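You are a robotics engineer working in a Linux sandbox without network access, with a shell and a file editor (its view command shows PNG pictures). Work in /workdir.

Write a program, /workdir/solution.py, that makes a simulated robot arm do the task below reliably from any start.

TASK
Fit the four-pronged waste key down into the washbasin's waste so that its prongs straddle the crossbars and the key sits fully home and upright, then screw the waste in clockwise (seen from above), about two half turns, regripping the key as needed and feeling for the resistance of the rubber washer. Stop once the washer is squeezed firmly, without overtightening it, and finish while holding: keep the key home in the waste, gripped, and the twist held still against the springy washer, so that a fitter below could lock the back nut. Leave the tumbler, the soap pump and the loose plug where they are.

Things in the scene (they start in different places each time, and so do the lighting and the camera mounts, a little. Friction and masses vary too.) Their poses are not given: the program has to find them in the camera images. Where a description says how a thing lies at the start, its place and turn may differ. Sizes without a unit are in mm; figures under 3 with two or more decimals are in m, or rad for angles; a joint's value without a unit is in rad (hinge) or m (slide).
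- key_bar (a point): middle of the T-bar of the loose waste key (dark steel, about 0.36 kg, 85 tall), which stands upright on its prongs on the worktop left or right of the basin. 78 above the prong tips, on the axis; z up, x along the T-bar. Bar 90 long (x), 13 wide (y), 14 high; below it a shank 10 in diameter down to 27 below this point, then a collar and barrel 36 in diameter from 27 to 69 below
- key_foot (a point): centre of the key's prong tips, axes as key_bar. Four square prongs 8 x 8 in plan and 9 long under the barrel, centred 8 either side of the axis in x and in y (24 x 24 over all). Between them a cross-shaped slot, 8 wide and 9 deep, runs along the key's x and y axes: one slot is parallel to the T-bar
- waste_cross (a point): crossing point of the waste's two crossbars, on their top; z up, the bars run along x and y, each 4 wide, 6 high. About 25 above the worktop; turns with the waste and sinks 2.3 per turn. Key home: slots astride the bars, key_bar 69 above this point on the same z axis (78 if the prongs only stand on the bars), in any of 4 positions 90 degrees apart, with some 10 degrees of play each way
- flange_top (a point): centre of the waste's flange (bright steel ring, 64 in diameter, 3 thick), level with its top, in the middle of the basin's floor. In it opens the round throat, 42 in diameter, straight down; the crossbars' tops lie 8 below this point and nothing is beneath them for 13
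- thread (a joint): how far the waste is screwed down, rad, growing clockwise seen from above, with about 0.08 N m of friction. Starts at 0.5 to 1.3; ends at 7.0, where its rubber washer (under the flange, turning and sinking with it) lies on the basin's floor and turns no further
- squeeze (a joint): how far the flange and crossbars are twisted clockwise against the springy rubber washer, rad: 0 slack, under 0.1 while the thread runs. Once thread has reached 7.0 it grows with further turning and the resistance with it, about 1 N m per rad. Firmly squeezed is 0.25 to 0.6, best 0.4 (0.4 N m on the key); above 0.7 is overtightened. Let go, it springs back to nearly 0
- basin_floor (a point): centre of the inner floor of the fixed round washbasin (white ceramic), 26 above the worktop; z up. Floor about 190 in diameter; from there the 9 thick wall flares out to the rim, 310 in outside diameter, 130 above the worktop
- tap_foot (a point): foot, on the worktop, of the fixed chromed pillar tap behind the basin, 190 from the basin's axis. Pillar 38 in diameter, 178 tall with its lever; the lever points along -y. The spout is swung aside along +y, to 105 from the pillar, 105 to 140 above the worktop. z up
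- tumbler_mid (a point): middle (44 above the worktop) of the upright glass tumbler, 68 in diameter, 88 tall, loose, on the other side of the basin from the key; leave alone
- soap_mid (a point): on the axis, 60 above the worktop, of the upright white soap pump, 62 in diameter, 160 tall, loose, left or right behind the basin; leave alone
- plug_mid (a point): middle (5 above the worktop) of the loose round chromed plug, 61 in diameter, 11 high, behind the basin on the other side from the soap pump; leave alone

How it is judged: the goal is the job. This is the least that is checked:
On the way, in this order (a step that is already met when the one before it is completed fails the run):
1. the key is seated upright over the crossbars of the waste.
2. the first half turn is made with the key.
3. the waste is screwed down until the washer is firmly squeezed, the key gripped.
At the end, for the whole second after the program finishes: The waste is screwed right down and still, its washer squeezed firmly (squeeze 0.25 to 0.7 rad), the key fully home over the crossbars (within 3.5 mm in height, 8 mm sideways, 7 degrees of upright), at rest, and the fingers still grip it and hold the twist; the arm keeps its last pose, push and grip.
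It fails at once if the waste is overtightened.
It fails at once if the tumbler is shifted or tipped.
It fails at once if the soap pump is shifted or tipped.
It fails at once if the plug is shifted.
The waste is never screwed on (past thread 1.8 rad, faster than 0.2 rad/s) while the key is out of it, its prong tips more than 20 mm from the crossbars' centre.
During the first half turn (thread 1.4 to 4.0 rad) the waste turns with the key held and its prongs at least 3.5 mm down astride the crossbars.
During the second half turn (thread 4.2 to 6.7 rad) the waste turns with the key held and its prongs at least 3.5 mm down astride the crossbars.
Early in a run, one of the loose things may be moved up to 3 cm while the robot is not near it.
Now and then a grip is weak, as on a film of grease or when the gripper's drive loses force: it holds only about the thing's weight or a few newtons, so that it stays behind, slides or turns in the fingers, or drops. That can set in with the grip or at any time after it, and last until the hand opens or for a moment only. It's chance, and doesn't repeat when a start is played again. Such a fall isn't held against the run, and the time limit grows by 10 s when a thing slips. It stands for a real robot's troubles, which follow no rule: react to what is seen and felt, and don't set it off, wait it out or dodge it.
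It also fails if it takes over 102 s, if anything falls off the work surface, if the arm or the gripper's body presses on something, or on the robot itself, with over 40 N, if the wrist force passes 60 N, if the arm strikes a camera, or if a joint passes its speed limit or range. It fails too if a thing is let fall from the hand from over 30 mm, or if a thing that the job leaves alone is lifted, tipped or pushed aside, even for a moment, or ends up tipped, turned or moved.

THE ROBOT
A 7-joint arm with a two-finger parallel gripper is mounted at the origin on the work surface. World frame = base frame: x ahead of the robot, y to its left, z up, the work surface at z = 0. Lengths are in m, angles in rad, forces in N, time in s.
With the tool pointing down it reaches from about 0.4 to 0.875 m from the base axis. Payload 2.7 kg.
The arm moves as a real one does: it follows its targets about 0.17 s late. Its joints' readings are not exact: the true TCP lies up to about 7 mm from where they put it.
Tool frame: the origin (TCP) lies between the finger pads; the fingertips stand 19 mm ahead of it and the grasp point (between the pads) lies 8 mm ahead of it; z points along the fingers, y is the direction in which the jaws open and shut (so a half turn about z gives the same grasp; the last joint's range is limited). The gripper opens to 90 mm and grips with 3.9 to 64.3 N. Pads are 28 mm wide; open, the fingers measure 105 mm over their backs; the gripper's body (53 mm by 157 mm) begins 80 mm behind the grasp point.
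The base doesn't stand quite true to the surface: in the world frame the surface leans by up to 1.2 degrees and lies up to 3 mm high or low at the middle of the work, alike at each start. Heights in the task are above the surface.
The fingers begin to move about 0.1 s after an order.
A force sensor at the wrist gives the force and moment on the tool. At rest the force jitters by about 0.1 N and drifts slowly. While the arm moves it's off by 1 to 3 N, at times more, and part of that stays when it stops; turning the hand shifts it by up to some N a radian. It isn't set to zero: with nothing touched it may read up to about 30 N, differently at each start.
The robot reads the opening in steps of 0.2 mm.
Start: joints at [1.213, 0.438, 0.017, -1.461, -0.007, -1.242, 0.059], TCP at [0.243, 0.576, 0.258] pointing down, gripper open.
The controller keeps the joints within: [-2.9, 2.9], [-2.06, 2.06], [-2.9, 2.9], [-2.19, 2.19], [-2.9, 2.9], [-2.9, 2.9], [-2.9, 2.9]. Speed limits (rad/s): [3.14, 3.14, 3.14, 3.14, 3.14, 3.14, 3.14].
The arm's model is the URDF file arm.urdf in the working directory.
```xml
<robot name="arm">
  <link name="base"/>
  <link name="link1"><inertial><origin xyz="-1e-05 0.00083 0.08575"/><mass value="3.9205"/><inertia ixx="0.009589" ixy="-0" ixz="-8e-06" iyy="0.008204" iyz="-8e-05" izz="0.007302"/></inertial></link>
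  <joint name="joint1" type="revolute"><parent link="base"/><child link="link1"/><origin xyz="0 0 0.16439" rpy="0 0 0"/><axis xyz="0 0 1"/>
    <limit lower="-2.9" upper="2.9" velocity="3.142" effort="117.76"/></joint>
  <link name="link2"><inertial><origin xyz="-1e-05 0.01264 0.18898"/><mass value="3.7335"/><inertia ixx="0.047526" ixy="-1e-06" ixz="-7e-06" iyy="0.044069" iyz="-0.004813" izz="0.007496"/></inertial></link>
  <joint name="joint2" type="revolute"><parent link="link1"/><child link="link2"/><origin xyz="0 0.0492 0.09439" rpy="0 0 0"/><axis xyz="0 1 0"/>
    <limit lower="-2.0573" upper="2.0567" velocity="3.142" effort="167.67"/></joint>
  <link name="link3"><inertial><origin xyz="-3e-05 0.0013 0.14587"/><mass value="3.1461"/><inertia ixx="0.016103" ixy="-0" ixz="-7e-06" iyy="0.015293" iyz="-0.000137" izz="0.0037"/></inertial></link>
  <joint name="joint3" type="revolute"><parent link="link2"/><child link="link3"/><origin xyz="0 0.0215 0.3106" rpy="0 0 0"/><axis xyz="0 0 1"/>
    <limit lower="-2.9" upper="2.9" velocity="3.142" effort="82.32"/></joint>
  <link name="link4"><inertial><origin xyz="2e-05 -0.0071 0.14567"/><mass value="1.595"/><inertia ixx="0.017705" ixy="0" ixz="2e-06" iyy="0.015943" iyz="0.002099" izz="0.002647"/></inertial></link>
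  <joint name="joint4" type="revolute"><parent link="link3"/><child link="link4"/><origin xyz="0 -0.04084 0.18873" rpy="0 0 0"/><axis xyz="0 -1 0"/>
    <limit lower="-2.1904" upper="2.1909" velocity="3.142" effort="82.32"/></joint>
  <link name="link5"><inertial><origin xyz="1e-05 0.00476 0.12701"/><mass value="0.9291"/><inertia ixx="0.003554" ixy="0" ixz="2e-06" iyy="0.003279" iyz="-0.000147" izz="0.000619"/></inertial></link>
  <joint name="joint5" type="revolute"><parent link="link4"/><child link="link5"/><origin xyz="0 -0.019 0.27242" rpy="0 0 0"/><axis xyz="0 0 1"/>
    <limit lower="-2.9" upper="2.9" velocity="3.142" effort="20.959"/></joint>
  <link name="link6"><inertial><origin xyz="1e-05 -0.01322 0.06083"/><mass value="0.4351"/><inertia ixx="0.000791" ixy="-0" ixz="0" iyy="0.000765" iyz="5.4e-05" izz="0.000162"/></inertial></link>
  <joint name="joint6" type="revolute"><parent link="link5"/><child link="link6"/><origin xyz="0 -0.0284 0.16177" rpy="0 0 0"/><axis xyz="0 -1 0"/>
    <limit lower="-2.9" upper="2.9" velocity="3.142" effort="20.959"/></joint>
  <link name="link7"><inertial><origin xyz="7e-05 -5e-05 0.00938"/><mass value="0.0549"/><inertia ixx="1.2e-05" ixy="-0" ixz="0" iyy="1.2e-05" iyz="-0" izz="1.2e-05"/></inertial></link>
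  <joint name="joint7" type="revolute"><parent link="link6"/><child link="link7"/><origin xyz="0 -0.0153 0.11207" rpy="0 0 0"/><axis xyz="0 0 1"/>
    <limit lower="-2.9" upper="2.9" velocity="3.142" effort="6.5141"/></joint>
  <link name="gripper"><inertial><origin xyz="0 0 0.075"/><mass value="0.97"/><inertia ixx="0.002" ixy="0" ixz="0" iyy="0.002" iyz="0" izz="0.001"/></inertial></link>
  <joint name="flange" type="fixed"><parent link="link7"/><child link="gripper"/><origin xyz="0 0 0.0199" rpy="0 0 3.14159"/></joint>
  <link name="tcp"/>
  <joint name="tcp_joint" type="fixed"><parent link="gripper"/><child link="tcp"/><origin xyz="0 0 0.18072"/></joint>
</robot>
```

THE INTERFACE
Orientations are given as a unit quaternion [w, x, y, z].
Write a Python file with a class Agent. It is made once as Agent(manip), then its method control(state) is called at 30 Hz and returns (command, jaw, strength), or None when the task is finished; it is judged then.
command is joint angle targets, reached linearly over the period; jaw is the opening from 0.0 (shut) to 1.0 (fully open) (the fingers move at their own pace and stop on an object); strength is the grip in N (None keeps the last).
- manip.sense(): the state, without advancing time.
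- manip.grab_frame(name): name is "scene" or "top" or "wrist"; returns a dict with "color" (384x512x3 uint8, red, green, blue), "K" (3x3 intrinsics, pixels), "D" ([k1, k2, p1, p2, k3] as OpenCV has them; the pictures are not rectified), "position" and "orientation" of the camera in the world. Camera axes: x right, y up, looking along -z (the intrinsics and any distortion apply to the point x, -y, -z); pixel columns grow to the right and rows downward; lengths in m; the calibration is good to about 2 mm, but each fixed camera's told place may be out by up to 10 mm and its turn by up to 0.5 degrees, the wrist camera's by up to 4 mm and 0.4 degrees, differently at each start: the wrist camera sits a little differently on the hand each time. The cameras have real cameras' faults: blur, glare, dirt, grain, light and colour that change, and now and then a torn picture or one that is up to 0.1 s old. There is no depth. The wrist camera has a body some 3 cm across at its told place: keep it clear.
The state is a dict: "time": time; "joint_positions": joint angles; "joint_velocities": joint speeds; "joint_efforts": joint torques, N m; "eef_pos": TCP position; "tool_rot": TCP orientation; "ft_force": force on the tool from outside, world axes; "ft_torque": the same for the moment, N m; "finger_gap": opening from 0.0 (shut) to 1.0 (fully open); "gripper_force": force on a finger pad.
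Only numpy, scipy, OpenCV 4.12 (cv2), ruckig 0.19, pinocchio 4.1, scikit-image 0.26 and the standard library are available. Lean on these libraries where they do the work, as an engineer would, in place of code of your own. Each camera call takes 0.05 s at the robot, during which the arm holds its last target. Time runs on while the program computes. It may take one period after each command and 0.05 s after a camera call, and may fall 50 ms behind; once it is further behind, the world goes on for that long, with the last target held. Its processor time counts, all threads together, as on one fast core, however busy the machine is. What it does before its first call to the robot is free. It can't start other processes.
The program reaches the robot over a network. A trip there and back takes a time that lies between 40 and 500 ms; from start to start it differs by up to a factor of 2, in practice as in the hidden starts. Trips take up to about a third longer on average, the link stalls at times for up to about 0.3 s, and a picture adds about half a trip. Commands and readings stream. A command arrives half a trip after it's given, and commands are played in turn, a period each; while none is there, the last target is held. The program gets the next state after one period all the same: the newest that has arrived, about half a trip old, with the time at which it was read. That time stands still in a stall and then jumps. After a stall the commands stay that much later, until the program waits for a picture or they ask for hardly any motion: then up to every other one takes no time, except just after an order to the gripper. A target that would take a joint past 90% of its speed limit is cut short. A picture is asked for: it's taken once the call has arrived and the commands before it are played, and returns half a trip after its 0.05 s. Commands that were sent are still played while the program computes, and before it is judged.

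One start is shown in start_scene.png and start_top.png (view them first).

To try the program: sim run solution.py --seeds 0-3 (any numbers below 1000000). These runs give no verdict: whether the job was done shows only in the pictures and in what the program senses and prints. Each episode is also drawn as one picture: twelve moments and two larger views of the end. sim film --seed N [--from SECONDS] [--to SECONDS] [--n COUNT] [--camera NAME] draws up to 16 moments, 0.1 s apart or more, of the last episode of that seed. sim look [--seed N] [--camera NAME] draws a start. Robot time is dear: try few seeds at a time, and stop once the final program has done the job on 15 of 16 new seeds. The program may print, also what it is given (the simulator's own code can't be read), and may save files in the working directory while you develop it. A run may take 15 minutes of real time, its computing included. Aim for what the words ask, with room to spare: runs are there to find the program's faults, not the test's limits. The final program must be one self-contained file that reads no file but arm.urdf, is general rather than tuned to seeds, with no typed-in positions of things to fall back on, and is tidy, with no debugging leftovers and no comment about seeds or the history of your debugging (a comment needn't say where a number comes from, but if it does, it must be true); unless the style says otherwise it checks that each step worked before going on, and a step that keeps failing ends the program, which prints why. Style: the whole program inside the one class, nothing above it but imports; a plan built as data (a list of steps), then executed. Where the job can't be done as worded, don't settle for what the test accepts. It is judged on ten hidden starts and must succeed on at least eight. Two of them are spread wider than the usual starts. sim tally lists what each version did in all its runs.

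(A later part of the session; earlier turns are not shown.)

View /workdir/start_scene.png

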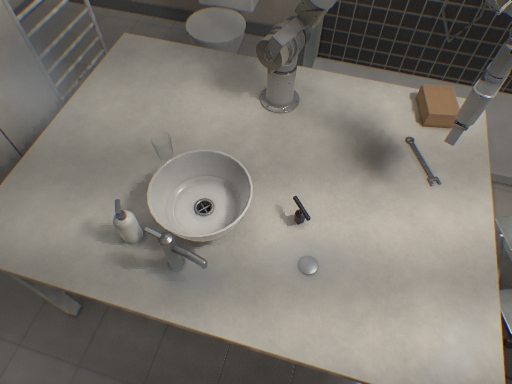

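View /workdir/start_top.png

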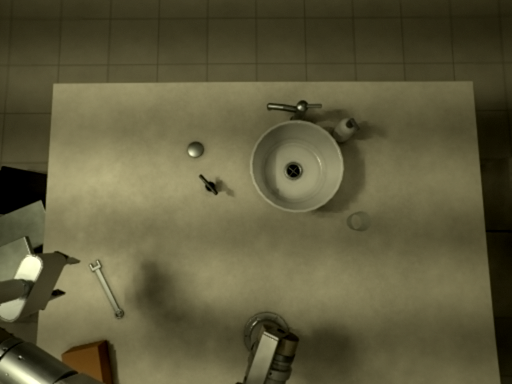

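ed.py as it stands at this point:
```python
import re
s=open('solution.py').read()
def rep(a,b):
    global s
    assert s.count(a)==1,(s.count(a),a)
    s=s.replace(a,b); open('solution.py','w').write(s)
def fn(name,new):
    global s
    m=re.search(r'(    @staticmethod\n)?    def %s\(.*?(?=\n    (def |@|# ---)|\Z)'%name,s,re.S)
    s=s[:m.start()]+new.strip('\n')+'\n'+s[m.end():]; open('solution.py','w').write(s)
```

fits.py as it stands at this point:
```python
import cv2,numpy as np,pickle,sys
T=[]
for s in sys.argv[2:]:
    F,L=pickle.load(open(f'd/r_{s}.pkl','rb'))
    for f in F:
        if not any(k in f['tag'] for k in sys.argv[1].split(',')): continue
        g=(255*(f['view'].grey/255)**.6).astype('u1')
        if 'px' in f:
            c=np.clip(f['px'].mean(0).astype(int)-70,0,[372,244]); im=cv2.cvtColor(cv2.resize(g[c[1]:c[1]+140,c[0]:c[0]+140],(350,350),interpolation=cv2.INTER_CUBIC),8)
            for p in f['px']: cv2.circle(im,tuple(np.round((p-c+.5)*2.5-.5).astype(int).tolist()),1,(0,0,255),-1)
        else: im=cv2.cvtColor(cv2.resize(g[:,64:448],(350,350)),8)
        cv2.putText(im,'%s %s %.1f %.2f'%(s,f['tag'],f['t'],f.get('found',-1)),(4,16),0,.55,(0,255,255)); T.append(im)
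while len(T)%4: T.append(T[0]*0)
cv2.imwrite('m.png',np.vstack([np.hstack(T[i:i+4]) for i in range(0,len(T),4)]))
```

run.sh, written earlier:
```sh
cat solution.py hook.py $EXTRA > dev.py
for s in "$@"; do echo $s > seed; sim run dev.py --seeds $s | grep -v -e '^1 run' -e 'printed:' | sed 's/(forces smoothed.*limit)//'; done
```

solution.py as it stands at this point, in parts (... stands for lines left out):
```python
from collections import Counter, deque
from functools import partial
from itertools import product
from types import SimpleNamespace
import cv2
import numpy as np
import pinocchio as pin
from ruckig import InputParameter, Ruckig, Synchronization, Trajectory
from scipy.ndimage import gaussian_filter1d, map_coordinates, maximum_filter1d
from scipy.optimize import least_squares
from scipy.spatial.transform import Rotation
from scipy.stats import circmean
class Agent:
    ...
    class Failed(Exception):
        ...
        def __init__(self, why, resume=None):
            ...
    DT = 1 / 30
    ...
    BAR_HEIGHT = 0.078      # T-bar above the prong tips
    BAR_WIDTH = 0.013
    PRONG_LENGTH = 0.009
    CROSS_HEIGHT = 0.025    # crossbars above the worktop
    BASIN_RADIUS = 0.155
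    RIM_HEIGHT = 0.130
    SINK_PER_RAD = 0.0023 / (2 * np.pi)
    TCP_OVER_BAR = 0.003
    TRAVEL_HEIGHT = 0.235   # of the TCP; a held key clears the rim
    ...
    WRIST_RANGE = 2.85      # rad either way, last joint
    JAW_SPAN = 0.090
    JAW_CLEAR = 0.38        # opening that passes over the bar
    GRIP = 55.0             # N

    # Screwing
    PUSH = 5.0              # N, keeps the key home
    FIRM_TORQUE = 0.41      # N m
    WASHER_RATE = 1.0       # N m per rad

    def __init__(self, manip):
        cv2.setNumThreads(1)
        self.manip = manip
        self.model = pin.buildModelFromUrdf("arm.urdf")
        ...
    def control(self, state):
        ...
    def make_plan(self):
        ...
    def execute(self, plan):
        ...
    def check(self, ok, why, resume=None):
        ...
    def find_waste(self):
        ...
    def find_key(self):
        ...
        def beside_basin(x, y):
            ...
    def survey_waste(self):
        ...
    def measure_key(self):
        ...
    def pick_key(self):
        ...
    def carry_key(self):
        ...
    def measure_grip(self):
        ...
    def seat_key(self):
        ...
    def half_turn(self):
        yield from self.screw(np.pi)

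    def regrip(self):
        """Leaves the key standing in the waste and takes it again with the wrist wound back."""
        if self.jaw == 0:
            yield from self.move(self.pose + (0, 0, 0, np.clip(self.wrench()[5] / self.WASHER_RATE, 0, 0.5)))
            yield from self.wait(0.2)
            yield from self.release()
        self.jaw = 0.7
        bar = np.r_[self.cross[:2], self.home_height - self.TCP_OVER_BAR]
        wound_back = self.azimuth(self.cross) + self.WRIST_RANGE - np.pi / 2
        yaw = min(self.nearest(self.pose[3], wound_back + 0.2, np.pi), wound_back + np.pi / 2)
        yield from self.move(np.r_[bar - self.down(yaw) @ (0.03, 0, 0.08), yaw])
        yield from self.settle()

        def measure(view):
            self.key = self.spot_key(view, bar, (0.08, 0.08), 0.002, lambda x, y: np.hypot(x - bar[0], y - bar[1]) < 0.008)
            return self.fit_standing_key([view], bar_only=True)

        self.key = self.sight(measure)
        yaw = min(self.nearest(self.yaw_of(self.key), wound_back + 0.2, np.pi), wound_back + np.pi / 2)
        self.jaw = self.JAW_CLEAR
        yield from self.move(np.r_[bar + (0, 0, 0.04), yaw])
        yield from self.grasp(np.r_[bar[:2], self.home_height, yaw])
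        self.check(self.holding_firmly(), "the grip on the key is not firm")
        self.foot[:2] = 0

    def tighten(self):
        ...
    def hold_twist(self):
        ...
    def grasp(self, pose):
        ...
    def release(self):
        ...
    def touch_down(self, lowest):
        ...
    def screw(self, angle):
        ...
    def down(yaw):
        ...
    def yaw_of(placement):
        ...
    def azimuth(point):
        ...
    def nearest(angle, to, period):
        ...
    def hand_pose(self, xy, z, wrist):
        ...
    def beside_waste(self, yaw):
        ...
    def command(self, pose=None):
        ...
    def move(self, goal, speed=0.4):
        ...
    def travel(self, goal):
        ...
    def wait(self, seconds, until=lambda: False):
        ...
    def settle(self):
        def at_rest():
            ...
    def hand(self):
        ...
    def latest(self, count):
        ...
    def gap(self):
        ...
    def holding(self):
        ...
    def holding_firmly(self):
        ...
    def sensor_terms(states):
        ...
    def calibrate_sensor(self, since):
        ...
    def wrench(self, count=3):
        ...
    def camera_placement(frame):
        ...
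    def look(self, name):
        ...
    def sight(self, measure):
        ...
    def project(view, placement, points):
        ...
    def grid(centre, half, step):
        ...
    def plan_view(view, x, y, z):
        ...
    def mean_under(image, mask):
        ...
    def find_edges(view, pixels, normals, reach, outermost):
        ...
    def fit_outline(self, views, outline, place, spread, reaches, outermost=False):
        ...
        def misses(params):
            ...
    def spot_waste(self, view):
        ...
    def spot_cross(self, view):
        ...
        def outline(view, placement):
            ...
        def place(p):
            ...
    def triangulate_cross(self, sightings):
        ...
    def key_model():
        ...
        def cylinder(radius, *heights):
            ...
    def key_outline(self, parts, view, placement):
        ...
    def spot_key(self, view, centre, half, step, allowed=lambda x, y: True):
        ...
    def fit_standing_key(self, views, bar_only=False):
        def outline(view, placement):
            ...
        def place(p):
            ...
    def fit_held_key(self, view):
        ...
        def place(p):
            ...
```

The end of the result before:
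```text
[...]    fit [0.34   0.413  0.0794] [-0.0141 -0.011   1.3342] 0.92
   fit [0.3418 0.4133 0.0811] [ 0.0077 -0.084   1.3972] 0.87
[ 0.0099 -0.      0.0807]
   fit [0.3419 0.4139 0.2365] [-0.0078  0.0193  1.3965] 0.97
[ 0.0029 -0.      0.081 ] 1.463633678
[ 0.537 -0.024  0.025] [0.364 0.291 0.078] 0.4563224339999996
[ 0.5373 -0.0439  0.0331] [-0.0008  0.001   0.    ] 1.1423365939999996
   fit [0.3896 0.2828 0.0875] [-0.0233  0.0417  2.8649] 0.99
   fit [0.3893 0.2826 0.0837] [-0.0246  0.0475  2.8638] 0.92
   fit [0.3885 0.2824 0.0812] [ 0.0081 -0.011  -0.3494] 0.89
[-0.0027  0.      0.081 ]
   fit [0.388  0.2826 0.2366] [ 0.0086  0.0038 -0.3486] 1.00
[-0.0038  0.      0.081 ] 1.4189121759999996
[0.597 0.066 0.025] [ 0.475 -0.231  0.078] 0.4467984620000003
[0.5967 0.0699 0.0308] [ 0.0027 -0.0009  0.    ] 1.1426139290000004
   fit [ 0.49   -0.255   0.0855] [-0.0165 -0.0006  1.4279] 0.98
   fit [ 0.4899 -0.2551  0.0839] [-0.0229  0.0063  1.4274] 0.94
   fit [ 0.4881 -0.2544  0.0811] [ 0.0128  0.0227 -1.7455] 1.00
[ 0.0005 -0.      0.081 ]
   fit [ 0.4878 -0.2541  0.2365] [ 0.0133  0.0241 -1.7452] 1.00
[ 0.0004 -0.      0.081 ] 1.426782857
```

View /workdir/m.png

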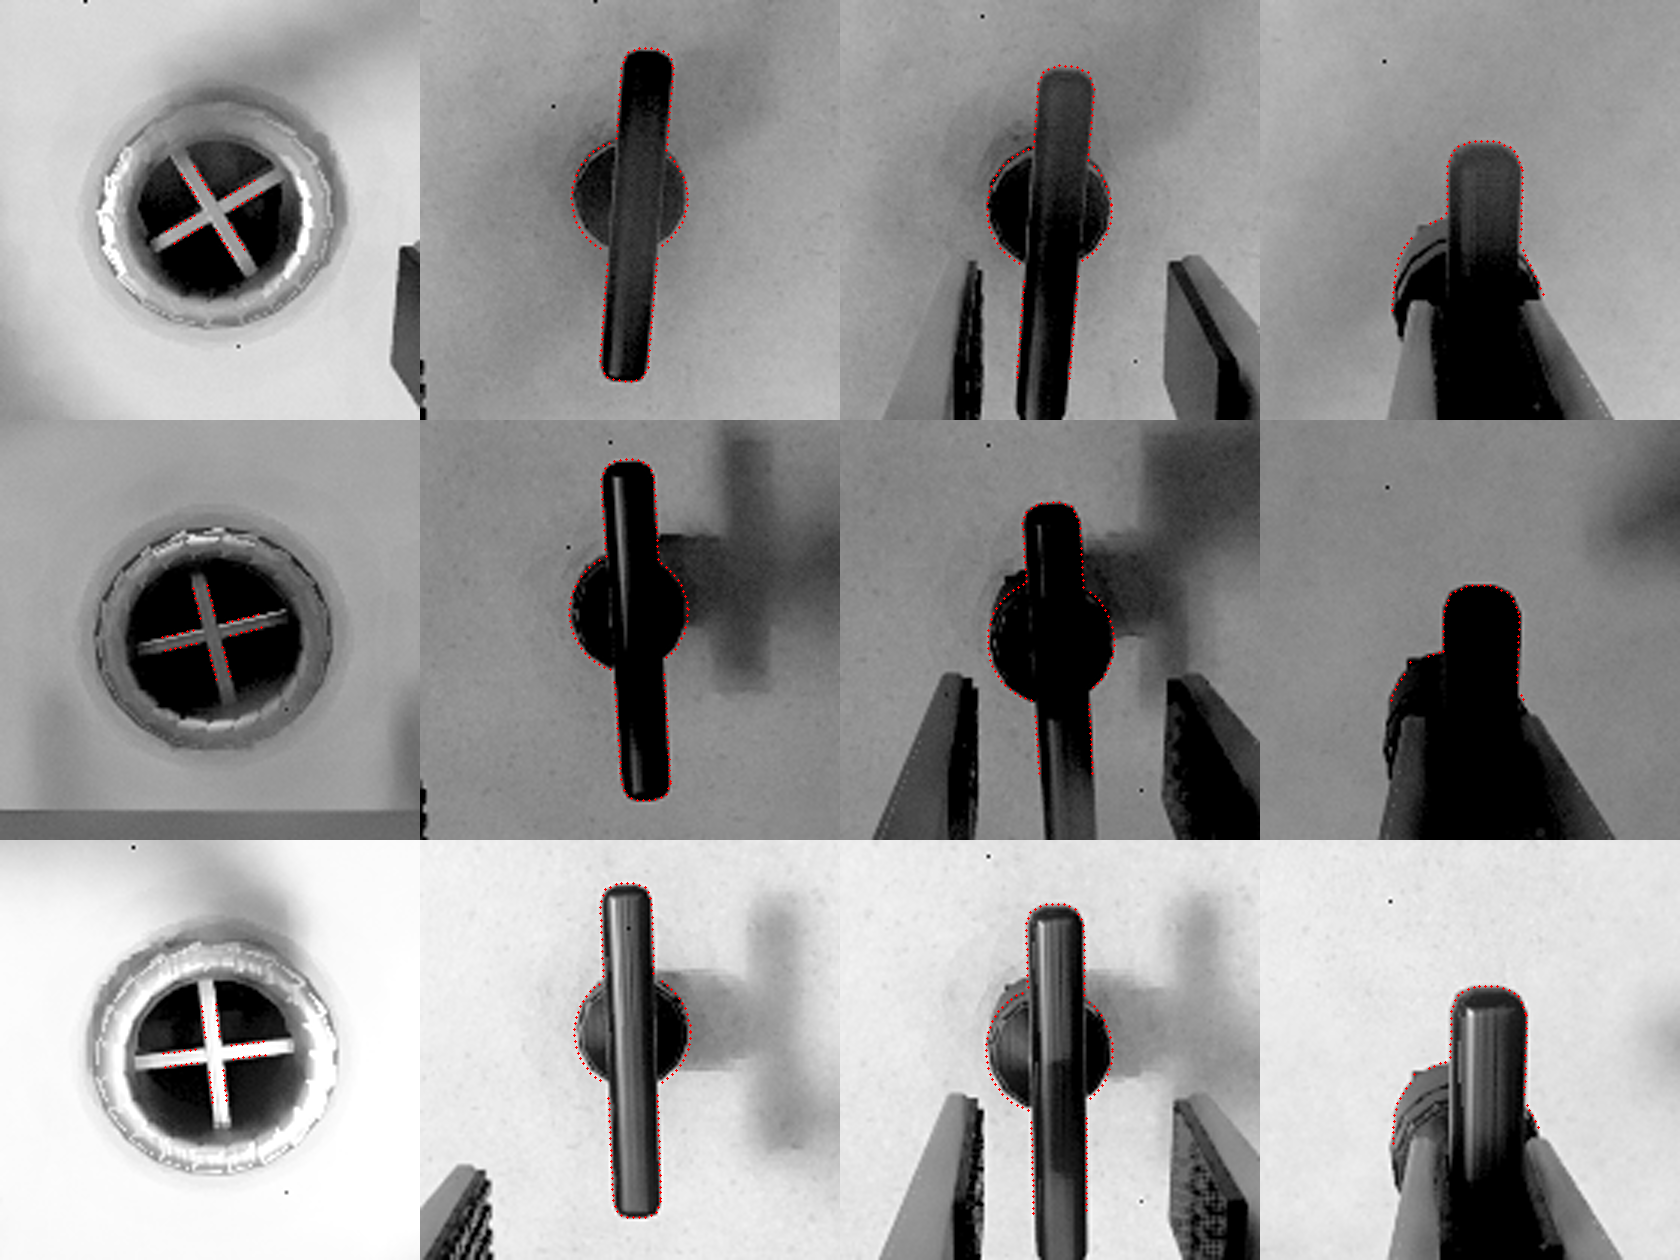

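```bash
cd /workdir; python3 - <<'E'
from ed import *
rep("min(self.nearest(self.pose[3], wound_back + 0.2, np.pi), wound_back + np.pi / 2)","self.nearest(self.pose[3], wound_back, np.pi)")
rep("min(self.nearest(self.yaw_of(self.key), wound_back + 0.2, np.pi), wound_back + np.pi / 2)","self.nearest(self.yaw_of(self.key), wound_back, np.pi)")
rep("self.screw(np.pi)","self.screw(np.pi + self.SLACK)")
rep("    FIRM_TORQUE =","    SLACK = 0.25            # rad of play and spring before the thread moves\n    FIRM_TORQUE =")
E
bash run.sh 11 13 15 30 ; python3 fits.py measure,regrip 11 13 15 30
```

View /workdir/m.png

```text
seed 11: ran (81.73 s, 1.62 s of it while the program computed)
  peaks : {'wrist_N': 10.47, 'joint_speed': 0.7}
    14.6 survey waste (([ 0.4623, -0.0108,  0.0265]), ([ 0.0033, -0.0018,  0.    ]))
    21.6 measure key (([0.3401, 0.4131, 0.0829]), ([-0.0371, -0.0048,  0.9993]))
    29.6 measure grip [0.0005 0.     0.081 ]
    35.9 seat key (([0.0015, 0.0003, 0.0001]), ([-1.8207,  0.0197,  9.6846, -0.1073,  0.3826,  0.0012]))
    42.5 half turn (([-0.0003, -0.0006, -0.0101]), ([ 0.5398,  1.2555, -2.7807,  0.2883,  0.005 ,  0.1022]))
    57.4 s: 'tighten' failed: the wrist ran out before the washer was firm
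    66.1 s: 'tighten' failed: the wrist ran out before the washer was firm
    73.1 s: 'tighten' failed: the key slipped in the fingers
    80.2 s: 'tighten' failed: the wrist ran out before the washer was firm
    Giving up: 'tighten' keeps failing.
seed 11 drawn, picture: /workdir/pics/film_8_11.png
seed 13: ran (73.03 s, 1.18 s of it while the program computed)
  peaks : {'wrist_N': 10.84, 'joint_speed': 0.74}
    13.1 survey waste (([0.5442, 0.0447, 0.0322]), ([-0.0004, -0.0023,  0.    ]))
    18.9 measure key (([ 0.4811, -0.1798,  0.0826]), ([-0.0292, -0.006 ,  0.9996]))
    26.7 measure grip [0.0001 0.     0.081 ]
    33.0 seat key (([0.0012, 0.0001, 0.0004]), ([-2.269 , -0.0305, 10.7797, -0.0522,  0.4953, -0.0515]))
    38.0 half turn (([-0.0005, -0.    , -0.0095]), ([-1.5824, -1.4869,  1.338 , -0.4356,  0.2381,  0.0333]))
    50.3 s: 'tighten' failed: the wrist ran out before the washer was firm
    58.5 s: 'tighten' failed: the wrist ran out before the washer was firm
    65.0 s: 'tighten' failed: the wrist ran out before the washer was firm
    71.6 s: 'tighten' failed: the wrist ran out before the washer was firm
    Giving up: 'tighten' keeps failing.
seed 13 drawn, picture: /workdir/pics/film_9_13.png
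seed 15: stopped at 112.01 s: out of time (112.01 s, 1.14 s of it while the program computed)
  peaks : {'wrist_N': 11.44, 'joint_speed': 0.68}
    14.6 survey waste (([ 0.536 , -0.0057,  0.0321]), ([0.0002, 0.0041, 0.    ]))
    21.5 measure key (([0.4819, 0.2225, 0.0874]), ([-0.0168, -0.    ,  0.9999]))
    29.0 measure grip [0.0133 0.     0.0799]
    46.2 s: 'seat key' failed: the key stops 17 mm short of home
    47.3 measure grip [0.0133 0.     0.0799]
    64.7 s: 'seat key' failed: the key stops 16 mm short of home
    65.8 measure grip [0.0016 0.     0.0809]
    75.8 seat key (([ 0.0016,  0.0028, -0.0024]), ([-2.7842, -0.2523, 10.5841, -0.0617,  0.6046, -0.0013]))
    82.5 half turn (([-0.0008,  0.0011, -0.0126]), ([ 2.8042, -0.7772, -0.7933, -0.1288, -0.6725,  0.1005]))
    95.8 s: 'tighten' failed: the wrist ran out before the washer was firm
    104.4 s: 'tighten' failed: the wrist ran out before the washer was firm
    111.2 s: 'tighten' failed: the wrist ran out before the washer was firm
seed 15 drawn, picture: /workdir/pics/film_10_15.png
seed 30: ran (80.29 s, 1.38 s of it while the program computed)
  peaks : {'wrist_N': 16.76, 'joint_speed': 0.7}
    14.7 survey waste (([ 0.5164, -0.0866,  0.0273]), ([0.0014, 0.0005, 0.    ]))
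    21.3 measure key (([0.5707, 0.4243, 0.0861]), ([-0.0265, -0.0019,  0.9996]))
    29.7 measure grip [0.0007 0.     0.081 ]
    36.1 seat key (([ 0.001 ,  0.0001, -0.0006]), ([-3.0009,  0.3252, 13.5105,  0.0153,  0.5426, -0.1276]))
    42.1 half turn (([-0.0006, -0.0008, -0.0108]), ([-0.3539,  3.4135,  9.0029,  1.0263, -0.0571, -0.0286]))
    55.7 s: 'tighten' failed: the wrist ran out before the washer was firm
    64.3 s: 'tighten' failed: the wrist ran out before the washer was firm
    71.7 s: 'tighten' failed: the wrist ran out before the washer was firm
    78.8 s: 'tighten' failed: the wrist ran out before the washer was firm
    Giving up: 'tighten' keeps failing.
seed 30 drawn, picture: /workdir/pics/film_11_30.png
```

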